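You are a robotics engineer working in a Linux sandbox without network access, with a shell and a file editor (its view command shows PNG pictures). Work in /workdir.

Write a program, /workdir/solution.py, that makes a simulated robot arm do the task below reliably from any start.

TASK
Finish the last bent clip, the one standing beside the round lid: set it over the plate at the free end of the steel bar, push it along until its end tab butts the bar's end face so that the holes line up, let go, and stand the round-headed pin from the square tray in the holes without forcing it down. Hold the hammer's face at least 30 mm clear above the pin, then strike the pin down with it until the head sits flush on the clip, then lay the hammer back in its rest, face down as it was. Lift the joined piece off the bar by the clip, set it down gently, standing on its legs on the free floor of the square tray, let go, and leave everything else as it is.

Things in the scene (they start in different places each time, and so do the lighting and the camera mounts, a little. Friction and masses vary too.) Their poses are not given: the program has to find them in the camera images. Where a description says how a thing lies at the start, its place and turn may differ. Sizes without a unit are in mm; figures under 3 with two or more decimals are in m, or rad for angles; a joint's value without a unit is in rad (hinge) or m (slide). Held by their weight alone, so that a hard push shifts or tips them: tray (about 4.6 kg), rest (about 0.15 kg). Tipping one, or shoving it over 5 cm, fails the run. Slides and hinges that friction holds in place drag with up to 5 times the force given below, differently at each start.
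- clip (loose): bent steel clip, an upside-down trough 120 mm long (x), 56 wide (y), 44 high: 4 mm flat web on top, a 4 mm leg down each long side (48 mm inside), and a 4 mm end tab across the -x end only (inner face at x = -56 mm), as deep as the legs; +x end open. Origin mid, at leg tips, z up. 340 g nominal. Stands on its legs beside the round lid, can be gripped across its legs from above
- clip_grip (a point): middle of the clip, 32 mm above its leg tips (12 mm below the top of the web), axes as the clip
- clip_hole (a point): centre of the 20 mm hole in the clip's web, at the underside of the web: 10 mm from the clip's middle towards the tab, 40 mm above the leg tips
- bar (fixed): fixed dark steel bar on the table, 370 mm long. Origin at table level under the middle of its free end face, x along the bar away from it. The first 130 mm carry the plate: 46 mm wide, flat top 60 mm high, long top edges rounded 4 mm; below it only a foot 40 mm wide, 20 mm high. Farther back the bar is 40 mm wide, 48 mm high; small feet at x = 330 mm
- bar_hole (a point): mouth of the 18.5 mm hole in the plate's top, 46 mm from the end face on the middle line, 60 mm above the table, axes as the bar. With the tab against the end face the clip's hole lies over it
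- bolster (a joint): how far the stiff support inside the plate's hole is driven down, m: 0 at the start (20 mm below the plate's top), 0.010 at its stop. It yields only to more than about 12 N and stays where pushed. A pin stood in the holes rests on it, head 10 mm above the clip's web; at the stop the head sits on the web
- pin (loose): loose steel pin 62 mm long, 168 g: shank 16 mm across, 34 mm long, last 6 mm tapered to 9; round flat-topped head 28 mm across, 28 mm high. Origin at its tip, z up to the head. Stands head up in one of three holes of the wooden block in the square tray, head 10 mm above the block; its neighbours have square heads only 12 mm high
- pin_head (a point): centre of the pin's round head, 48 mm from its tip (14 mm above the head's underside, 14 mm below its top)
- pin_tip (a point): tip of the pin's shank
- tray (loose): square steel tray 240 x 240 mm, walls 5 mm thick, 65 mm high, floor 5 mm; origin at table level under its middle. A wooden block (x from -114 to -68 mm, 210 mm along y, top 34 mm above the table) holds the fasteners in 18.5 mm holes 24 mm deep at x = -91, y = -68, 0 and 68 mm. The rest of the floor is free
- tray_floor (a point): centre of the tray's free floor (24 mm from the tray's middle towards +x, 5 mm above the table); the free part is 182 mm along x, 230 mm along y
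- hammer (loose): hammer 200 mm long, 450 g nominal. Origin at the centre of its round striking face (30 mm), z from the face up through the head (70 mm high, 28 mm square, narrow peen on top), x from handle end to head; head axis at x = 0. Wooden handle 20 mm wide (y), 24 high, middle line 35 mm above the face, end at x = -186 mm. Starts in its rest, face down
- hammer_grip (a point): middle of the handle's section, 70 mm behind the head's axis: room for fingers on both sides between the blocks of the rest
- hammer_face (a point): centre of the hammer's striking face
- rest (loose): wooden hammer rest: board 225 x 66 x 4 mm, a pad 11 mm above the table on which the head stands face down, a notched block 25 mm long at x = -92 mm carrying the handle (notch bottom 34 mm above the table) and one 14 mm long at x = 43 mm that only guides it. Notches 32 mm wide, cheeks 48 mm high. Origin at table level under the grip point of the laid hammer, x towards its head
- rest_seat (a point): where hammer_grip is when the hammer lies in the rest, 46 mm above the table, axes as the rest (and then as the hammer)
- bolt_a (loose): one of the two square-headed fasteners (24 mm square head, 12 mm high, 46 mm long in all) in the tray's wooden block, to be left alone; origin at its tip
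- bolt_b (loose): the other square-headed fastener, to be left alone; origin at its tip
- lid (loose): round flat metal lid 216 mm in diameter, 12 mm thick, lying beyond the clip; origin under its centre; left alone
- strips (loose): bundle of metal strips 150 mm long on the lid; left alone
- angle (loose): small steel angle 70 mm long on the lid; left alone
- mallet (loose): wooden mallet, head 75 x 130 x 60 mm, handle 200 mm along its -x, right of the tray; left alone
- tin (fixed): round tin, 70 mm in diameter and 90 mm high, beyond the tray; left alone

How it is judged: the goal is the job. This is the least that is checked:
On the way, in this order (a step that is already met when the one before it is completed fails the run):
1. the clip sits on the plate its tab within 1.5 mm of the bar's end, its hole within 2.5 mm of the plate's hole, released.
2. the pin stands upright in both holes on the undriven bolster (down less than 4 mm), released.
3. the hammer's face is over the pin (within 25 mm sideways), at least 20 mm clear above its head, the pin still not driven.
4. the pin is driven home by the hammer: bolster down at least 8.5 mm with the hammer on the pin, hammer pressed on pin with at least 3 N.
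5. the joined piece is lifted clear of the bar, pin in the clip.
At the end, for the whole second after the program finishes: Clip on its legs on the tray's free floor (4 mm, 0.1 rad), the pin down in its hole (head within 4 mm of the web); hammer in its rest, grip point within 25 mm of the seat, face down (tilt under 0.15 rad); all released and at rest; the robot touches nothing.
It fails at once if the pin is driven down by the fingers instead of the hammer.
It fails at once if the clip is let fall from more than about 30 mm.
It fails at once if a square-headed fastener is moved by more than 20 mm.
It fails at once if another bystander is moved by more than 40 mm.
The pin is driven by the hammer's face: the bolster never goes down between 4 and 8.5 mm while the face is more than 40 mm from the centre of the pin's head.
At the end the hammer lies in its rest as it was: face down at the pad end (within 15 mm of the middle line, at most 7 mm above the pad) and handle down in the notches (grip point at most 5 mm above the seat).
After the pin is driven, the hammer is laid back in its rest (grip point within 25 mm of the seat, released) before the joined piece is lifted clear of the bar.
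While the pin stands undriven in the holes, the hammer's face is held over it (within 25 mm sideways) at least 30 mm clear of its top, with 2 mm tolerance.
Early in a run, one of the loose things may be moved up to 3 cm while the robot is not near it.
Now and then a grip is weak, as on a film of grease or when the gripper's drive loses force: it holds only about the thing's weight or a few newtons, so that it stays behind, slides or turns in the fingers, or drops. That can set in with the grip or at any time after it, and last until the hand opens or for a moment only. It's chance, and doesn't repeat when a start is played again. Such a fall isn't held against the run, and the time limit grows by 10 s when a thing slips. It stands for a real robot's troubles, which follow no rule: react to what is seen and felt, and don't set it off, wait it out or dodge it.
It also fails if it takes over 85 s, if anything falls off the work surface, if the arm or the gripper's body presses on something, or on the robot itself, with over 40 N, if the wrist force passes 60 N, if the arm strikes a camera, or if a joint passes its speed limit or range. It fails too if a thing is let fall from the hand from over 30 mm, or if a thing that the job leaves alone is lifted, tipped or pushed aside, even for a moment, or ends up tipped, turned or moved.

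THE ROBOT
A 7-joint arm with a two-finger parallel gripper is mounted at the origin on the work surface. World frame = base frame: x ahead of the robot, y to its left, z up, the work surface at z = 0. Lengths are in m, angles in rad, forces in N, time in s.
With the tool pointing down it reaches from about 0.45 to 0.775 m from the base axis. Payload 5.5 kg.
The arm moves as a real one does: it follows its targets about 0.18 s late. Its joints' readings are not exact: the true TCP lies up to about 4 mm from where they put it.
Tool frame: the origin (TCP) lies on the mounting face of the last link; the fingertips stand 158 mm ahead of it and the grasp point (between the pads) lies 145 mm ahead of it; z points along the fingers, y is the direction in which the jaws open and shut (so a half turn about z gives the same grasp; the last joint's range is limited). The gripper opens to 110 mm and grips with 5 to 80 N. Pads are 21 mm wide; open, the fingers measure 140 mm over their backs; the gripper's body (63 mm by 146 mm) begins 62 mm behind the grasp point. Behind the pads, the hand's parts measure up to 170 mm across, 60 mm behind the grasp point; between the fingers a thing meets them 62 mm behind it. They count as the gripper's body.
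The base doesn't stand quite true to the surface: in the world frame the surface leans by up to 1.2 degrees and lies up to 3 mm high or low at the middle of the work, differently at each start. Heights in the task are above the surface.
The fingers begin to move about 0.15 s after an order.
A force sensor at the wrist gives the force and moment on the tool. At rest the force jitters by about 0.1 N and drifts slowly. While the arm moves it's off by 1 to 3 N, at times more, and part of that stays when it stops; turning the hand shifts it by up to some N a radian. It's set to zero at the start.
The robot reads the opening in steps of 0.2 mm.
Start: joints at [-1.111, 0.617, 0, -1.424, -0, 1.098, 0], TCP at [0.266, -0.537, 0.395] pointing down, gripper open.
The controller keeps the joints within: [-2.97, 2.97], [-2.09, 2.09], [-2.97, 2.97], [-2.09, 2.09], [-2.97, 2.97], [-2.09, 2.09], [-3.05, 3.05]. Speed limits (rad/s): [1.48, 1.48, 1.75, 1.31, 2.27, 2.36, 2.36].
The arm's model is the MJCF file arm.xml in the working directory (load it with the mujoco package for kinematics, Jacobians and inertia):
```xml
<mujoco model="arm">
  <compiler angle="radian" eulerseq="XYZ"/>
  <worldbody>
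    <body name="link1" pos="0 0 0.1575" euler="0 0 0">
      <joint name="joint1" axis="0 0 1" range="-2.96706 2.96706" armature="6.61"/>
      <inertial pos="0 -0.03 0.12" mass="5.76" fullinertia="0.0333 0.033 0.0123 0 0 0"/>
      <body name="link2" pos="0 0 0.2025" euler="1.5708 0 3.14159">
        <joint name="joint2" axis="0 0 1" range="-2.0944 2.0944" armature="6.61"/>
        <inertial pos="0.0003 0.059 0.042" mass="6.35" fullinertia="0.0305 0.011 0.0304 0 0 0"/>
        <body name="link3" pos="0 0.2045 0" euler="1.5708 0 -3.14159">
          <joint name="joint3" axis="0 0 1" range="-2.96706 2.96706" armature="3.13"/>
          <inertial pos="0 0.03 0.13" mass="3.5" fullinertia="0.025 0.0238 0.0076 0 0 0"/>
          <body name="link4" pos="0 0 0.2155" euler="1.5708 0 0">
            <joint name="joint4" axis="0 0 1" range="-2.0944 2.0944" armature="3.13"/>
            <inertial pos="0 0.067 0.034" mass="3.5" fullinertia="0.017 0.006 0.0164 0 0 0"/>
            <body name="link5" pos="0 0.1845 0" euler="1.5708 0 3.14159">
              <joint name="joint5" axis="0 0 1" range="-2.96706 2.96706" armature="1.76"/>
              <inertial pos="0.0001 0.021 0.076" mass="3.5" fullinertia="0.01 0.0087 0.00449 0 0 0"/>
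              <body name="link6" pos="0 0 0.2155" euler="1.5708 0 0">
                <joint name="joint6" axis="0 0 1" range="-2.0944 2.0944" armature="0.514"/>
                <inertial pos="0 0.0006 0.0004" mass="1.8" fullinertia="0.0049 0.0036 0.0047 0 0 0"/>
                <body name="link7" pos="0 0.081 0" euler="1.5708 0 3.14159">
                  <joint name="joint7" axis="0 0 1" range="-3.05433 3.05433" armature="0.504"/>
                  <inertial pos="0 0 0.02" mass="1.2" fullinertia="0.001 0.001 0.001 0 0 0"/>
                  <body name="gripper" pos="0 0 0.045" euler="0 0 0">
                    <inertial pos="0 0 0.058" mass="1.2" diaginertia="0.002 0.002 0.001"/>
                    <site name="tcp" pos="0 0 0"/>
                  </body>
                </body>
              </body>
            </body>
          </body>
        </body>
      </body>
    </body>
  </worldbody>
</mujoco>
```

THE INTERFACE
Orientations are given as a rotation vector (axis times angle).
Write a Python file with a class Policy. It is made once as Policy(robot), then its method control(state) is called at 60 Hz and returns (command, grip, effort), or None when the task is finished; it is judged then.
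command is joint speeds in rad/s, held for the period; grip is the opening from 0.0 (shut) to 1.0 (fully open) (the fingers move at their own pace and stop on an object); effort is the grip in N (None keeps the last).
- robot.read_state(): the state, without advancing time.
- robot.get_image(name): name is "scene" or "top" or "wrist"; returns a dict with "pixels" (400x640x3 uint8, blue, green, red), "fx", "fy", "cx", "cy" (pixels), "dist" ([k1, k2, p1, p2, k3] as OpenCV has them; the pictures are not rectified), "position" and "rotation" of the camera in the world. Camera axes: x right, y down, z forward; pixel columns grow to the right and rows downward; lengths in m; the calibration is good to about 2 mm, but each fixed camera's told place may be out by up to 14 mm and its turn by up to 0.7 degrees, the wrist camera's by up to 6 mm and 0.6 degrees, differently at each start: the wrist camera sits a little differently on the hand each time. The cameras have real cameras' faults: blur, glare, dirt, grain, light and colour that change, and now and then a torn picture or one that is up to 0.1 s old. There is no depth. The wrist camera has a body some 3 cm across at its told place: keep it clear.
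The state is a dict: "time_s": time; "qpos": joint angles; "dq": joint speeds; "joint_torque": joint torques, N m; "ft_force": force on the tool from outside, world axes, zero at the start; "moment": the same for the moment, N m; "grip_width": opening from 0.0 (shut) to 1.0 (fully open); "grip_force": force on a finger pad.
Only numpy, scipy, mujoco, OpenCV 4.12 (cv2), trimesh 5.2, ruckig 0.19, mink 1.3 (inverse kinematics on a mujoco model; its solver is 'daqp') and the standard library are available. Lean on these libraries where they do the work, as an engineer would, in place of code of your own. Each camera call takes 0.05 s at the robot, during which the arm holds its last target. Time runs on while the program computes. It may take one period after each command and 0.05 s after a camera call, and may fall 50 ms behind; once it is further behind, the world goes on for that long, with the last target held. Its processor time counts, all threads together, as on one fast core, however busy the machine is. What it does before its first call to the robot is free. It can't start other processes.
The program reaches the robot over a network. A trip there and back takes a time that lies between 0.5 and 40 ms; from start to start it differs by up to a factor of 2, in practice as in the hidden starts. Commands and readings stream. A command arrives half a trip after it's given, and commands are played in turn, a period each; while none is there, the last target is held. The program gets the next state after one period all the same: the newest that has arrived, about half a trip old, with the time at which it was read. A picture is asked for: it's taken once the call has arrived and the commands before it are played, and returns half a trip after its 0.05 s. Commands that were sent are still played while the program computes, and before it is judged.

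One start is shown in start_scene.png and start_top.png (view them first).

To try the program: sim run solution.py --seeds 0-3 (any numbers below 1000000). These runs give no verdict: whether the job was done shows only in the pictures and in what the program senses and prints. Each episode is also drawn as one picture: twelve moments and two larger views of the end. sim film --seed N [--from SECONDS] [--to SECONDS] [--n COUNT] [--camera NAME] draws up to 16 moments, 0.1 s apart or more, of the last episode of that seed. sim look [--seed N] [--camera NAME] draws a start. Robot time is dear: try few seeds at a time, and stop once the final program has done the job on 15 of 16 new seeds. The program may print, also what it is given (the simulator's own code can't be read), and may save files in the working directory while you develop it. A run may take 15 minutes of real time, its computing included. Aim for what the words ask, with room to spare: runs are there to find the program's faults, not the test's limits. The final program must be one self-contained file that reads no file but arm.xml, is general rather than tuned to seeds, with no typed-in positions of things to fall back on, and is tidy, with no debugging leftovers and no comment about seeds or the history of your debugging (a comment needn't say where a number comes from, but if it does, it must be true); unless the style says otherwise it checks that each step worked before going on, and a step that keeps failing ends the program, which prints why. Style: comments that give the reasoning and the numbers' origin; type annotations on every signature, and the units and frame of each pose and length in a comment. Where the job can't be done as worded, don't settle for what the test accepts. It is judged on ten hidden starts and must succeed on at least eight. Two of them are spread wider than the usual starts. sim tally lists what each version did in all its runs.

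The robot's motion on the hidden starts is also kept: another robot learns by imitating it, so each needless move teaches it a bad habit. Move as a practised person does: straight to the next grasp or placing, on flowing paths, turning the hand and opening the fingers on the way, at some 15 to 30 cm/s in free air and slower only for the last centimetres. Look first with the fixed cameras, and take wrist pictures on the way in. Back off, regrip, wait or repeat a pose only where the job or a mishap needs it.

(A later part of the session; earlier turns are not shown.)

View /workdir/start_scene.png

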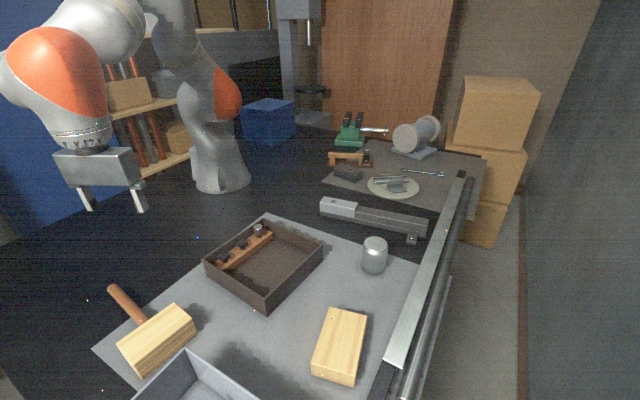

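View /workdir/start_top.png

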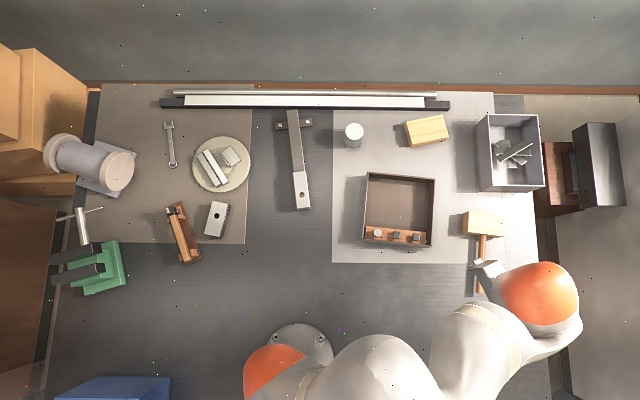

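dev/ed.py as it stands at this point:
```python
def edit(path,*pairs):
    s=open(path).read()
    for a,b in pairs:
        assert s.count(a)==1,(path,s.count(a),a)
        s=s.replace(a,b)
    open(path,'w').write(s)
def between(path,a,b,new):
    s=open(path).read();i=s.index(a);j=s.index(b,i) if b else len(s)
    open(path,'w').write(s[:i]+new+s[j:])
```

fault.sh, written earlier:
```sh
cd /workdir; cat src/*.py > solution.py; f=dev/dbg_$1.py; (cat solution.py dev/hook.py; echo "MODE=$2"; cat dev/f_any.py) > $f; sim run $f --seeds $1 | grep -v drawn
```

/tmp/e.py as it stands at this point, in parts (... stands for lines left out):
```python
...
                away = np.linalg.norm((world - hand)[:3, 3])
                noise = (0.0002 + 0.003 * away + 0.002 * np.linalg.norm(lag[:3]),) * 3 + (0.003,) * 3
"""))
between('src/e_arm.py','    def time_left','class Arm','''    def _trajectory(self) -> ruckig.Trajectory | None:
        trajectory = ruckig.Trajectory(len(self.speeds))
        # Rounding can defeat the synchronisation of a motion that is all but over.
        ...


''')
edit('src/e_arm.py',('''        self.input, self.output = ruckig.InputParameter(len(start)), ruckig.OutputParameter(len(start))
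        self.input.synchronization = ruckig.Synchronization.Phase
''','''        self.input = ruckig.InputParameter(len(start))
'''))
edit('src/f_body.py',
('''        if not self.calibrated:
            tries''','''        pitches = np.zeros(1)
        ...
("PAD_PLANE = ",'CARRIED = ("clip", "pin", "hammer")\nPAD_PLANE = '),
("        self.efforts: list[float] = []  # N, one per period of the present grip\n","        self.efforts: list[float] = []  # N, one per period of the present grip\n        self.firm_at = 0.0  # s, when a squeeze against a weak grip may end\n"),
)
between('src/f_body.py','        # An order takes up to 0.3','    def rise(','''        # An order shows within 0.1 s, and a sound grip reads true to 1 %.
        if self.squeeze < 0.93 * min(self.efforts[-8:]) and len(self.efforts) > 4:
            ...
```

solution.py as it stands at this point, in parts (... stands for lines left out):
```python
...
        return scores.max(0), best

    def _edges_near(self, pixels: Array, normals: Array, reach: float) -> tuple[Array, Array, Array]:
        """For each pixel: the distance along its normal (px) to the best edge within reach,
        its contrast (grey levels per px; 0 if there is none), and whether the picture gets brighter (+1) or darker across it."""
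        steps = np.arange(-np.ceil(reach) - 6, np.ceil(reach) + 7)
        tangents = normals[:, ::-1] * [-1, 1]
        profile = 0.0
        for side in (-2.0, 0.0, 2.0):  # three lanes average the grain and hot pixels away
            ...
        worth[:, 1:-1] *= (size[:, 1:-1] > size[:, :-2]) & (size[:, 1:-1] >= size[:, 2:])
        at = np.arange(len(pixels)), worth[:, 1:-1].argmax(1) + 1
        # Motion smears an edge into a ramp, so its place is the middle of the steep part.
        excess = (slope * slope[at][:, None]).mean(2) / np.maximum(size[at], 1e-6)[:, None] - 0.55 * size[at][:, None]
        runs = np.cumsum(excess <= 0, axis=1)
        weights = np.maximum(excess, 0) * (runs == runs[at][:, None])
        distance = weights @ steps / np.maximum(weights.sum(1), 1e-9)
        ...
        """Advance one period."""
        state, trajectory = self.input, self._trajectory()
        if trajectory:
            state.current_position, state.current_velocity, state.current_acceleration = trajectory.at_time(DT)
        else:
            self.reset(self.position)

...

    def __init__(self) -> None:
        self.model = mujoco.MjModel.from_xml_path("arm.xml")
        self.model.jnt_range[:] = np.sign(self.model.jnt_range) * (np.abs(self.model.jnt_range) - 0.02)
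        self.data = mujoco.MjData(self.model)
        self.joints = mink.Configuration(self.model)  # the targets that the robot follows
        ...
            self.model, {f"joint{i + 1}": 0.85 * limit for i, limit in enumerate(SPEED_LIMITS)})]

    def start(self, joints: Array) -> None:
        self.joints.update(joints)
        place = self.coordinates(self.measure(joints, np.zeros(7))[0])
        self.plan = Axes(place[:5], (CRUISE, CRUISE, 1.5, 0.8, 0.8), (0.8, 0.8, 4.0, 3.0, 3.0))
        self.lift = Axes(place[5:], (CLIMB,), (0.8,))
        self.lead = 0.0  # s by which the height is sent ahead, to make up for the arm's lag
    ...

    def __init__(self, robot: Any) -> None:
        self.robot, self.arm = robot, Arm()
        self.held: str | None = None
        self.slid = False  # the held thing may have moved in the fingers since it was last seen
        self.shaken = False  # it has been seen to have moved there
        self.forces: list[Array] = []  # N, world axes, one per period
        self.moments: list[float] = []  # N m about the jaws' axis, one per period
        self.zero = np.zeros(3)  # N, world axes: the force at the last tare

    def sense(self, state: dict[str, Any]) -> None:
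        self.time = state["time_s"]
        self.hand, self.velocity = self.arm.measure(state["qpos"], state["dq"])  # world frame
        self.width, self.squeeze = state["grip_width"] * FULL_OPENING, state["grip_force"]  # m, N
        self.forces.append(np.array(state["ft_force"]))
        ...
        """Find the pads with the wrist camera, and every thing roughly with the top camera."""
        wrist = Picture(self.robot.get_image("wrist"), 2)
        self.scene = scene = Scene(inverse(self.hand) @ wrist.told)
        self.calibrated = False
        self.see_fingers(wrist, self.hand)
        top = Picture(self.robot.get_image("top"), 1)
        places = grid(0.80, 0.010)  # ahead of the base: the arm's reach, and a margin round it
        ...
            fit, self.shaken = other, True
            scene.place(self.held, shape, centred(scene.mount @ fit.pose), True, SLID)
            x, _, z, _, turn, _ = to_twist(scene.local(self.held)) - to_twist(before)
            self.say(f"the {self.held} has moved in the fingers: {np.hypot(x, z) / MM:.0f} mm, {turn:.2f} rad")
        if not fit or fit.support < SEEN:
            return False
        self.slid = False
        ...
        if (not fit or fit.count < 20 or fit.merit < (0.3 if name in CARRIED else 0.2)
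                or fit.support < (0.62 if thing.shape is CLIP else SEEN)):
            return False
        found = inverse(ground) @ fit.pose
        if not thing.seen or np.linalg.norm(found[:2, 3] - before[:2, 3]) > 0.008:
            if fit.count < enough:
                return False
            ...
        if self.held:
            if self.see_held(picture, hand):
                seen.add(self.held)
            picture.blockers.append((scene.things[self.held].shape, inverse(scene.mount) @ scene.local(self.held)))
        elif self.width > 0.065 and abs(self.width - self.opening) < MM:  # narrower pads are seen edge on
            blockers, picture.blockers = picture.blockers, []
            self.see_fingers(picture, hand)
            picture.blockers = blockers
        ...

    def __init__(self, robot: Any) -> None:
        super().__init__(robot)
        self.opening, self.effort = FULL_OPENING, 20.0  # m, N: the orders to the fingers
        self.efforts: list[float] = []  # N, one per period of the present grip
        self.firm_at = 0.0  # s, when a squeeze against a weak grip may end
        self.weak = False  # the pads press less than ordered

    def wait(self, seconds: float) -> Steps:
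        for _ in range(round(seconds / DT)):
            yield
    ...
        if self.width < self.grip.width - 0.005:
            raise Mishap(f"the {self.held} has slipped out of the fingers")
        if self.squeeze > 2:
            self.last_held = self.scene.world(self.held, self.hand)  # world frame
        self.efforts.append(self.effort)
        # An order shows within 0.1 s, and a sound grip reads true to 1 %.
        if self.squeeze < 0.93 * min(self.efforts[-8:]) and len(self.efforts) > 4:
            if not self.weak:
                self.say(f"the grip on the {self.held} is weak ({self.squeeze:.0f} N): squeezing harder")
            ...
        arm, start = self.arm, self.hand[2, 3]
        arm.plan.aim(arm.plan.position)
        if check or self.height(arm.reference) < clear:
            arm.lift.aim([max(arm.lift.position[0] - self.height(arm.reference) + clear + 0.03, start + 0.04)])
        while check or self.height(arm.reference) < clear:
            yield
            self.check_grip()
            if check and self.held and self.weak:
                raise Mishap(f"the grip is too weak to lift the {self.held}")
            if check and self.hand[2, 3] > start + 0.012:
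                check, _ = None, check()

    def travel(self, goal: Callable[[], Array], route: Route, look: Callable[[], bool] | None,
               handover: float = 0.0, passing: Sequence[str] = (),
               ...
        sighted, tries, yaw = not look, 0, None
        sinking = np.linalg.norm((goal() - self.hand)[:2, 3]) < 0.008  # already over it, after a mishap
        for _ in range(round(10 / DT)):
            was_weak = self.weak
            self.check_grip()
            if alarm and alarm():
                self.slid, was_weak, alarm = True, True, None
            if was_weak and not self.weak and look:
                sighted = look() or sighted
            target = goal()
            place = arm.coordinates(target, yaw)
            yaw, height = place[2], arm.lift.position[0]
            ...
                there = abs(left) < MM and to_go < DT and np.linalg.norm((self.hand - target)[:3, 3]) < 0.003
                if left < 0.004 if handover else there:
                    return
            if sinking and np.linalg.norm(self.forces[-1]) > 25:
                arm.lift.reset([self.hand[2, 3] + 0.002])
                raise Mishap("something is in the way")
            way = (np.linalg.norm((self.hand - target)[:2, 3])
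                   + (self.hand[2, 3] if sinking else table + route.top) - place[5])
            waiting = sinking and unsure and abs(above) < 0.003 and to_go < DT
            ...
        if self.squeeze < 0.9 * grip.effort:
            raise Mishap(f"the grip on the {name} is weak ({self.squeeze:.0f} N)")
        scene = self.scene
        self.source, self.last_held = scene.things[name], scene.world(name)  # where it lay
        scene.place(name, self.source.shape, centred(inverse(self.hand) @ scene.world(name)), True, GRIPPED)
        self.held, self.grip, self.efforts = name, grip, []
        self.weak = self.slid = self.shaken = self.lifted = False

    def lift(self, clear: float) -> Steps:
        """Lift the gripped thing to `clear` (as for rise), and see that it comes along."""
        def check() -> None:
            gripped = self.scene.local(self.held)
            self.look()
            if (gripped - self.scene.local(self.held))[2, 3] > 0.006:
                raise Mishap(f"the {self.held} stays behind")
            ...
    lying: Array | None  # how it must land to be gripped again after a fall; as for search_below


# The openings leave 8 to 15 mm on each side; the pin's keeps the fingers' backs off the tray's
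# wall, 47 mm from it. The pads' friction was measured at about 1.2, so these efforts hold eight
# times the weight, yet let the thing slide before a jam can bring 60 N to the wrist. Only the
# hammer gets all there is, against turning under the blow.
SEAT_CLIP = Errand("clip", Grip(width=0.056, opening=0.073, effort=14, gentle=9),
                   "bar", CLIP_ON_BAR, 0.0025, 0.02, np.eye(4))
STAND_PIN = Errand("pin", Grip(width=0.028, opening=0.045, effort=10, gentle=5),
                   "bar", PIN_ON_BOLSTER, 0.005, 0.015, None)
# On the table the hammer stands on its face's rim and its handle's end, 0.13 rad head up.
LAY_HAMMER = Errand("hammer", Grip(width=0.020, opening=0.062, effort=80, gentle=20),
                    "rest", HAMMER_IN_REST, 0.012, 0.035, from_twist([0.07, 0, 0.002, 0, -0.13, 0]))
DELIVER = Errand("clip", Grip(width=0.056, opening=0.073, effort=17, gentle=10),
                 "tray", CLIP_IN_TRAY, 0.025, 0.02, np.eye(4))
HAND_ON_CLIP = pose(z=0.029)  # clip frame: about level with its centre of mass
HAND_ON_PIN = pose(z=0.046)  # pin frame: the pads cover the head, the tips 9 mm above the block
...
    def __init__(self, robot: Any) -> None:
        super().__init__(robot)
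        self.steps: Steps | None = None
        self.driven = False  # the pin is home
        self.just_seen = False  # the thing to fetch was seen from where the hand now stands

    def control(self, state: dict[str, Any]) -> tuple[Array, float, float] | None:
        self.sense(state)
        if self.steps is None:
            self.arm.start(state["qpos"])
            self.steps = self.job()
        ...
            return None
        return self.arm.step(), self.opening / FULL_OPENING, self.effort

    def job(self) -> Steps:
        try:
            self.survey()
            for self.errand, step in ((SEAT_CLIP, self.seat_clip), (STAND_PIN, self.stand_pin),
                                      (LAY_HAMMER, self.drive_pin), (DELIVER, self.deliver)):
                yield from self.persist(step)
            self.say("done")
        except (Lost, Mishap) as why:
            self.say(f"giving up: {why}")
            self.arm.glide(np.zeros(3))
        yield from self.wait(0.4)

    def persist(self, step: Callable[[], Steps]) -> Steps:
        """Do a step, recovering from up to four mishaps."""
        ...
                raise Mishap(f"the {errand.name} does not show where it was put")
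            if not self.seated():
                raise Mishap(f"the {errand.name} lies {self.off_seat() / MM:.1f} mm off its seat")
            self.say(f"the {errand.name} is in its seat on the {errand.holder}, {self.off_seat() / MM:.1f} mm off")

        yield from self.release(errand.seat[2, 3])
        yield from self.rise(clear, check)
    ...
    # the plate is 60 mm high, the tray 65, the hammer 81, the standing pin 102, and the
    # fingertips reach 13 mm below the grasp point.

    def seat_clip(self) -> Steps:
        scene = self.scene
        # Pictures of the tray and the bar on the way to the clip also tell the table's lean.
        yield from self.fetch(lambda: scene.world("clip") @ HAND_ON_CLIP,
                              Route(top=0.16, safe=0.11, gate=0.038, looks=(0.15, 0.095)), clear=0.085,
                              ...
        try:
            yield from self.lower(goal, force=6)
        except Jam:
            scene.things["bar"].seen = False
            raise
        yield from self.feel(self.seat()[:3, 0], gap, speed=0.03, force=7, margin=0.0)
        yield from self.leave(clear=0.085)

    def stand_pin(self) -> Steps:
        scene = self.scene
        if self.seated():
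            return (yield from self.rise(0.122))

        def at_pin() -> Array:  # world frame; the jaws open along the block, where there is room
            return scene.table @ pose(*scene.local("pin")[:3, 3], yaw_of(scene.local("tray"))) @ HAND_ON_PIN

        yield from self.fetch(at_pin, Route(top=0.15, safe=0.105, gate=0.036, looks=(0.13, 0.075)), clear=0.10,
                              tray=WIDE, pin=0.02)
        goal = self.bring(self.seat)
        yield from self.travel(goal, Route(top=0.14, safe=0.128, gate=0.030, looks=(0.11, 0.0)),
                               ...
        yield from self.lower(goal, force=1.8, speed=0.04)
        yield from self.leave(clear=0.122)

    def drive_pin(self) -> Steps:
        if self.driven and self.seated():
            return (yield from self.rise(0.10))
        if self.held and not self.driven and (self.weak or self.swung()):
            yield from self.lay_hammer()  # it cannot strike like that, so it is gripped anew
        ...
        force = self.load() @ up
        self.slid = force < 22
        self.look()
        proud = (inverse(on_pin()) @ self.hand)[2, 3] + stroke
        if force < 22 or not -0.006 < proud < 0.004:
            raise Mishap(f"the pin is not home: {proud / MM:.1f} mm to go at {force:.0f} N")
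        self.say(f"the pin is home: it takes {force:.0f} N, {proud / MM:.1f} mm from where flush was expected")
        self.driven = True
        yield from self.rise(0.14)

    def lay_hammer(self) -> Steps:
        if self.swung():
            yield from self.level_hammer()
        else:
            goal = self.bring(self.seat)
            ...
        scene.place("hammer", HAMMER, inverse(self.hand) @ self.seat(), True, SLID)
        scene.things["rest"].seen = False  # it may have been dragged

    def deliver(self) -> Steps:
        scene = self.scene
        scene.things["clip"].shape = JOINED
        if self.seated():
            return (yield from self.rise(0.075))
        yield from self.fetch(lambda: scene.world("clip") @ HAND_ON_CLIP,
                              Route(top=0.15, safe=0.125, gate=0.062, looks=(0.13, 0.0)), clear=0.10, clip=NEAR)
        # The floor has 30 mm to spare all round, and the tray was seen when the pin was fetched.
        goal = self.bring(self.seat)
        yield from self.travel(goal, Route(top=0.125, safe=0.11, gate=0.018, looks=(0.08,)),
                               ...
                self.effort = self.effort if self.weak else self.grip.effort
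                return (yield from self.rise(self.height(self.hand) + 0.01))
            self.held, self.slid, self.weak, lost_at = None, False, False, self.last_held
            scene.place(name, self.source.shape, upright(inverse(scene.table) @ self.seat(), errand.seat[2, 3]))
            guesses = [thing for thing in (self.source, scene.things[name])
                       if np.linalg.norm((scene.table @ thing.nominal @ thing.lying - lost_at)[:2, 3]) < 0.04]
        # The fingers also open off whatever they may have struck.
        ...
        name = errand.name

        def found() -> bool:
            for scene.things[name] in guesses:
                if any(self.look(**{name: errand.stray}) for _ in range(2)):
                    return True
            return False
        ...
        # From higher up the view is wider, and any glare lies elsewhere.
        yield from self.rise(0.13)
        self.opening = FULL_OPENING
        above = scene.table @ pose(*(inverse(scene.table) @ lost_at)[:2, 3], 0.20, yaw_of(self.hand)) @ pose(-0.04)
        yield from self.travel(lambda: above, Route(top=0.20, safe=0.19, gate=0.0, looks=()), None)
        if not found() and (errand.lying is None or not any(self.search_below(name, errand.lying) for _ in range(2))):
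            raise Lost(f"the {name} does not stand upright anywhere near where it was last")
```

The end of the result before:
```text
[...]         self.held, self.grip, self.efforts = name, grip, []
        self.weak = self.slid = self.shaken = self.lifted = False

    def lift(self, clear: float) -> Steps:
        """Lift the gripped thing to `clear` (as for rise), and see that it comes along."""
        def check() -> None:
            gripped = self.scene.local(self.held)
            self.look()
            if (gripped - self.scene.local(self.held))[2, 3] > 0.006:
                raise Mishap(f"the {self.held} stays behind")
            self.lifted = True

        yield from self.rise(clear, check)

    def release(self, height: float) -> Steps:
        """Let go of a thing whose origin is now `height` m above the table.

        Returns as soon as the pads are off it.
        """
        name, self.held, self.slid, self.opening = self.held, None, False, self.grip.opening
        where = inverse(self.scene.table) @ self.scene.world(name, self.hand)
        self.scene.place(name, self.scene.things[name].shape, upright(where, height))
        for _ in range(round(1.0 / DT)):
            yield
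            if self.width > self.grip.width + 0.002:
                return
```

```bash
cd /workdir && python - <<'E'
import sys; sys.path.insert(0,'dev')
from ed import *
edit('src/c_vision.py',
('''        """For each pixel: the distance along its normal (px) to the best edge within reach,
        its contrast (grey levels per px; 0 if there is none), and whether the picture gets brighter (+1) or darker across it."""
''','''        """For each pixel: the distance along its normal (px) to the best edge within reach,
        that edge's contrast (grey levels per px; 0 if there is none), and whether the picture
        gets brighter (+1) or darker (-1) across it."""
'''),
('''        excess = (slope * slope[at][:, None]).mean(2) / np.maximum(size[at], 1e-6)[:, None] - 0.55 * size[at][:, None]
''','''        peak = np.maximum(size[at], 1e-6)[:, None]
        excess = (slope * slope[at][:, None]).mean(2) / peak - 0.55 * peak
'''))
edit('src/e_arm.py',
('''            state.current_position, state.current_velocity, state.current_acceleration = trajectory.at_time(DT)
''','''            (state.current_position, state.current_velocity,
             state.current_acceleration) = trajectory.at_time(DT)
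'''),
('''        self.model.jnt_range[:] = np.sign''','''        # 0.02 rad inside the joints' ranges, and at most 85 % of their speeds, for safety.
        self.model.jnt_range[:] = np.sign'''),
('''        self.joints.update(joints)
        place = self.coordinates(self.measure(joints, np.zeros(7))[0])
''','''        """Begin at rest at the robot's joint angles (rad)."""
        self.joints.update(joints)
        place = self.coordinates(self.measure(joints, np.zeros(7))[0])
        # 1.5 rad/s of yaw, plus the base's own turning, stays within the last joint's speed.
'''))
edit('src/f_body.py',
('''        self.held: str | None = None
''','''        self.calibrated = False  # the wrist camera has found the pads
        self.opening, self.effort = FULL_OPENING, 20.0  # m, N: the orders to the fingers
        self.held: str | None = None
'''),
('''        self.opening, self.effort = FULL_OPENING, 20.0  # m, N: the orders to the fingers
        self.efforts''','''        self.efforts'''),
('''        self.calibrated = False
        self.see_fingers''','''        self.see_fingers'''),
('''    def sense(self, state: dict[str, Any]) -> None:
''','''    def sense(self, state: dict[str, Any]) -> None:
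        """Take in one period's readings."""
'''),
('''            self.say(f"the {self.held} has moved in the fingers: {np.hypot(x, z) / MM:.0f} mm, {turn:.2f} rad")
''','''            self.say(f"the {self.held} has moved in the fingers: "
                     f"{np.hypot(x, z) / MM:.0f} mm, {turn:.2f} rad")
'''),
('''            picture.blockers.append((scene.things[self.held].shape, inverse(scene.mount) @ scene.local(self.held)))
''','''            in_view = inverse(scene.mount) @ scene.local(self.held)
            picture.blockers.append((scene.things[self.held].shape, in_view))
'''),
('''        found = inverse(ground) @ fit.pose
        if not thing.seen or''','''        found = inverse(ground) @ fit.pose  # table frame
        # More than 8 mm off is beyond the estimate's errors: the thing has been moved.
        if not thing.seen or'''),
('''        self.weak = False  # the pads press less than ordered
''','''        self.weak = False  # the pads press less than ordered
        self.lifted = False  # the held thing has been seen to come up with the hand
'''),
('''        if self.squeeze < 0.93 *''','''        if self.squeeze < 0.93 *'''),
('''            arm.lift.aim([max(arm.lift.position[0] - self.height(arm.reference) + clear + 0.03, start + 0.04)])
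''','''            table = arm.lift.position[0] - self.height(arm.reference)  # world z of the surface
            arm.lift.aim([max(table + clear + 0.03, start + 0.04)])  # beyond, so as not to slow yet
'''),
('''                check, _ = None, check()
''','''                check()
                check = None
'''),
('''            was_weak = self.weak
            self.check_grip()
            if alarm and alarm():
                self.slid, was_weak, alarm = True, True, None
            if was_weak and not self.weak and look:
                sighted = look() or sighted
''','''            upset = self.weak
            self.check_grip()
            if alarm and alarm():
                self.slid, upset, alarm = True, True, None
            if upset and not self.weak and look:  # see where the thing has come to sit
                sighted = look() or sighted
'''),
('''            if sinking and np.linalg.norm(self.forces[-1]) > 25:
''','''            if sinking and np.linalg.norm(self.forces[-1]) > 25:  # N, far above any load carried
'''),
('''            way = (np.linalg.norm''','''            # Pictures are taken on the move; the hand waits at the gate only if they were no good.
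            way = (np.linalg.norm'''),
('''        self.source, self.last_held = scene.things[name], scene.world(name)  # where it lay
''','''        self.source = scene.things[name]  # where it lay
        self.last_held = scene.world(name)  # world frame: where it was when the pads last felt it
'''),
('''            self.last_held = self.scene.world(self.held, self.hand)  # world frame
''','''            self.last_held = self.scene.world(self.held, self.hand)
'''),
('''        """Lift the gripped thing to `clear` (as for rise), and see that it comes along."""
''','''        """Lift the gripped thing to `clear` m (as for rise), and see that it comes along."""
'''),
('''            gripped = self.scene.local(self.held)
''','''            gripped = self.scene.local(self.held)  # hand frame
'''))
edit('src/g_job.py',
('''# The openings leave 8 to 15 mm on each side; the pin's keeps the fingers' backs off the tray's
# wall, 47 mm from it. The pads' friction was measured at about 1.2, so these efforts hold eight
# times the weight, yet let the thing slide before a jam can bring 60 N to the wrist. Only the
# hammer gets all there is, against turning under the blow.
SEAT_CLIP = Errand("clip", Grip(width=0.056, opening=0.073, effort=14, gentle=9),
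                   "bar", CLIP_ON_BAR, 0.0025, 0.02, np.eye(4))
STAND_PIN = Errand("pin", Grip(width=0.028, opening=0.045, effort=10, gentle=5),
                   "bar", PIN_ON_BOLSTER, 0.005, 0.015, None)
''','''# The openings leave 8 mm on each side, which also keeps the fingers' backs off the tray's wall,
# 47 mm from the pin; the hammer's clears the rest's cheeks as well. The pads' friction was
# measured at about 1.2, so these efforts hold at least eight times the weight, yet let the thing
# slide before a jam can bring 60 N to the wrist. Only the hammer gets all there is, against
# turning under the blow.
SEAT_CLIP = Errand("clip", Grip(width=0.056, opening=0.073, effort=14, gentle=9),
                   "bar", CLIP_ON_BAR, slack=0.0025, stray=0.02, lying=np.eye(4))
STAND_PIN = Errand("pin", Grip(width=0.028, opening=0.045, effort=10, gentle=5),
                   "bar", PIN_ON_BOLSTER, slack=0.005, stray=0.015, lying=None)
'''),
('''"rest", HAMMER_IN_REST, 0.012, 0.035, from_twist([0.07, 0, 0.002, 0, -0.13, 0]))''',
 '''"rest", HAMMER_IN_REST, slack=0.012, stray=0.035,
                    lying=from_twist([0.07, 0, 0.002, 0, -0.13, 0]))'''),
('''CLIP_IN_TRAY, 0.025, 0.02, np.eye(4))''','''CLIP_IN_TRAY, slack=0.025, stray=0.02, lying=np.eye(4))'''),
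('''        self.driven = False  # the pin is home
''','''        self.errand = SEAT_CLIP  # the one in hand
        self.driven = False  # the pin is home
'''),
('''        self.sense(state)
        if self.steps''','''        """One period: joint speeds (rad/s), opening (0..1) and effort (N); None at the end."""
        self.sense(state)
        if self.steps'''),
('''    def job(self) -> Steps:
''','''    def job(self) -> Steps:
        """The whole job; it ends early, and says why, if a step cannot be done."""
'''),
('''            for self.errand, step in ((SEAT_CLIP, self.seat_clip), (STAND_PIN, self.stand_pin),
                                      (LAY_HAMMER, self.drive_pin), (DELIVER, self.deliver)):
''','''            for errand, step in ((SEAT_CLIP, self.seat_clip), (STAND_PIN, self.stand_pin),
                                 (LAY_HAMMER, self.drive_pin), (DELIVER, self.deliver)):
                self.errand = errand
'''),
('''        yield from self.wait(0.4)
''','''        yield from self.wait(0.4)  # the last rise runs out
'''),
('''            self.say(f"the {errand.name} is in its seat on the {errand.holder}, {self.off_seat() / MM:.1f} mm off")
''','''            self.say(f"the {errand.name} is seated on the {errand.holder}, {self.off_seat() / MM:.1f} mm off")
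'''),
('''    def seat_clip(self) -> Steps:
''','''    def seat_clip(self) -> Steps:
        """Set the clip over the plate, and push it along until its tab butts the bar's end."""
'''),
('''            scene.things["bar"].seen = False
            raise
        yield''','''            scene.things["bar"].seen = False  # so it is measured afresh
            raise
        # 7 N is well above the drag of the clip, which weighs 3.3 N.
        yield'''),
('''    def stand_pin(self) -> Steps:
''','''    def stand_pin(self) -> Steps:
        """Stand the pin in both holes, on the bolster."""
'''),
('''        yield from self.fetch(at_pin, Route(top=0.15, safe=0.105, gate=0.036, looks=(0.13, 0.075)), clear=0.10,
                              tray=WIDE, pin=0.02)''','''        yield from self.fetch(at_pin, Route(top=0.15, safe=0.105, gate=0.036, looks=(0.13, 0.075)),
                              clear=0.10, tray=WIDE, pin=0.02)'''),
('''    def drive_pin(self) -> Steps:
''','''    def drive_pin(self) -> Steps:
        """Take the hammer, strike the pin home, and lay the hammer back."""
'''),
('''        self.say(f"the pin is home: it takes {force:.0f} N, {proud / MM:.1f} mm from where flush was expected")
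''','''        self.say(f"the pin is home: it bears {force:.0f} N, {proud / MM:.1f} mm from the expected height")
'''),
('''        proud = (inverse(on_pin()) @ self.hand)[2, 3] + stroke
''','''        proud = (inverse(on_pin()) @ self.hand)[2, 3] + stroke  # m, of the head above the web
'''),
('''    def lay_hammer(self) -> Steps:
''','''    def lay_hammer(self) -> Steps:
        """Lay the hammer in its rest, face down."""
'''),
('''    def deliver(self) -> Steps:
''','''    def deliver(self) -> Steps:
        """Lift the joined piece off the bar, and stand it on the tray's free floor."""
'''),
('''                              Route(top=0.15, safe=0.125, gate=0.062, looks=(0.13, 0.0)), clear=0.10, clip=NEAR)''',
'''                              Route(top=0.15, safe=0.125, gate=0.062, looks=(0.13, 0.0)),
                              clear=0.10, clip=NEAR)'''),
('''            scene.place(name, self.source.shape, upright(inverse(scene.table) @ self.seat(), errand.seat[2, 3]))
''','''            # Lost right above where it lay, or above its seat, it has most likely dropped there.
            seat = upright(inverse(scene.table) @ self.seat(), errand.seat[2, 3])
            scene.place(name, self.source.shape, seat)
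'''),
('''            for scene.things[name] in guesses:
''','''            for guess in guesses:
                scene.things[name] = guess
'''),
('''        above = scene.table @ pose(*(inverse(scene.table) @ lost_at)[:2, 3], 0.20, yaw_of(self.hand)) @ pose(-0.04)
''','''        x, y = (inverse(scene.table) @ lost_at)[:2, 3]
        above = scene.table @ pose(x, y, 0.20, yaw_of(self.hand)) @ pose(-0.04)  # the camera looks ahead
'''),
('''        if not found() and (errand.lying is None or not any(self.search_below(name, errand.lying) for _ in range(2))):
            raise Lost(f"the {name} does not stand upright anywhere near where it was last")
''','''        if found() or errand.lying is not None and any(self.search_below(name, errand.lying) for _ in range(2)):
            return
        if scene.things[name].seen:  # one that has never been seen from near is approached once more
            raise Lost(f"the {name} does not stand upright anywhere near where it was last")
'''))
edit('src/g_job.py',('''        if found() or errand.lying is not None and any(self.search_below(name, errand.lying) for _ in range(2)):
            return
''','''        if found():
            return
        if errand.lying is not None and any(self.search_below(name, errand.lying) for _ in range(2)):
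            return
'''))
E
cat src/*.py > solution.py; python -m pyflakes solution.py; awk 'length>110{print FILENAME": "FNR": "length}' solution.py
python - <<'E'
import ast
t=ast.parse(open('/workdir/solution.py').read())
for f in ast.walk(t):
    if isinstance(f,ast.FunctionDef):
        a=f.args; al=a.args+a.kwonlyargs+[x for x in (a.vararg,a.kwarg) if x]
        if f.returns is None or any(x.annotation is None and x.arg!='self' for x in al): print('unannotated',f.name)
E
grep -n -i "dbg\|seed\|debug" solution.py
bash dev/fault.sh 35 "('open','hammer','s.height(s.hand)>.17',0.3)"; bash dev/fault.sh 36 "('open','clip','s.driven and s.height(s.hand)>.122 and abs(s.velocity[1])>.24',0.3)"; sim tally | tail -3
```

```text
seed 35: ran (39.53 s, 1.27 s of it while the program computed)
  peaks (forces smoothed over 0.04 s; joint_speed as a share of its limit): {'wrist_N': 12.38, 'joint_speed': 0.62}
  printed:
     10.3 s  DBG clip short 0.1
     11.5 s  DBG clip short -1.2
     12.1 s  the clip is seated on the bar, 0.5 mm off
     14.8 s  the pin has moved in the fingers: 31 mm, 0.39 rad
     14.8 s  the pin stays behind
     19.9 s  DBG pin short -1.4
     20.5 s  the pin is seated on the bar, 0.7 mm off
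     25.4 s  FAULT on
     25.6 s  the grip on the hammer is weak (0 N): squeezing harder
     26.0 s  the hammer has slipped out of the fingers
     32.8 s  the hammer is not held firmly enough to strike
     34.5 s  the hammer is not held firmly enough to strike
     36.1 s  the hammer is not held firmly enough to strike
     37.8 s  the hammer is not held firmly enough to strike
     37.8 s  giving up: the step with the hammer keeps failing
    mount [-0.3 -3.3 -5.7 -1.3  2.9  7.5] table [ 0.5 11.   7.8]
    LOG 38
1 run
seed 36: ran (45.17 s, 0.78 s of it while the program computed)
  peaks (forces smoothed over 0.04 s; joint_speed as a share of its limit): {'wrist_N': 29.66, 'joint_speed': 0.57}
  printed:
     10.5 s  DBG clip short 0.7
     11.7 s  DBG clip short -0.9
     12.2 s  the clip is seated on the bar, 0.5 mm off
     19.7 s  DBG pin short -0.9
     20.3 s  the pin is seated on the bar, 0.5 mm off
     26.6 s  DBG hammer short 1.1
     26.6 s  the pin is home: it bears 25 N, 0.2 mm from the expected height
     30.3 s  DBG hammer short -1.0
     30.9 s  the hammer is seated on the rest, 0.1 mm off
     35.2 s  FAULT on
     35.4 s  the grip on the clip is weak (0 N): squeezing harder
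     35.8 s  the clip has slipped out of the fingers
     42.8 s  DBG clip short 2.7
     43.4 s  the clip is seated on the tray, 0.1 mm off
     43.4 s  done
    mount [ -1.3  -1.1  -3.  -12.4   1.5   3.2] table [ 0.7 -1.5  7.7]
    LOG 39
1 run
version 24, dev/dbg_35.py: 1 runs, on seeds 35; peak wrist force 12 N, highest fall 94 mm, largest shift of a thing to be left alone 0 mm
version 25, dev/dbg_36.py: 1 runs, on seeds 36; peak wrist force 30 N, highest fall 129 mm, largest shift of a thing to be left alone 0 mm
The program as it stands hasn't run.
```

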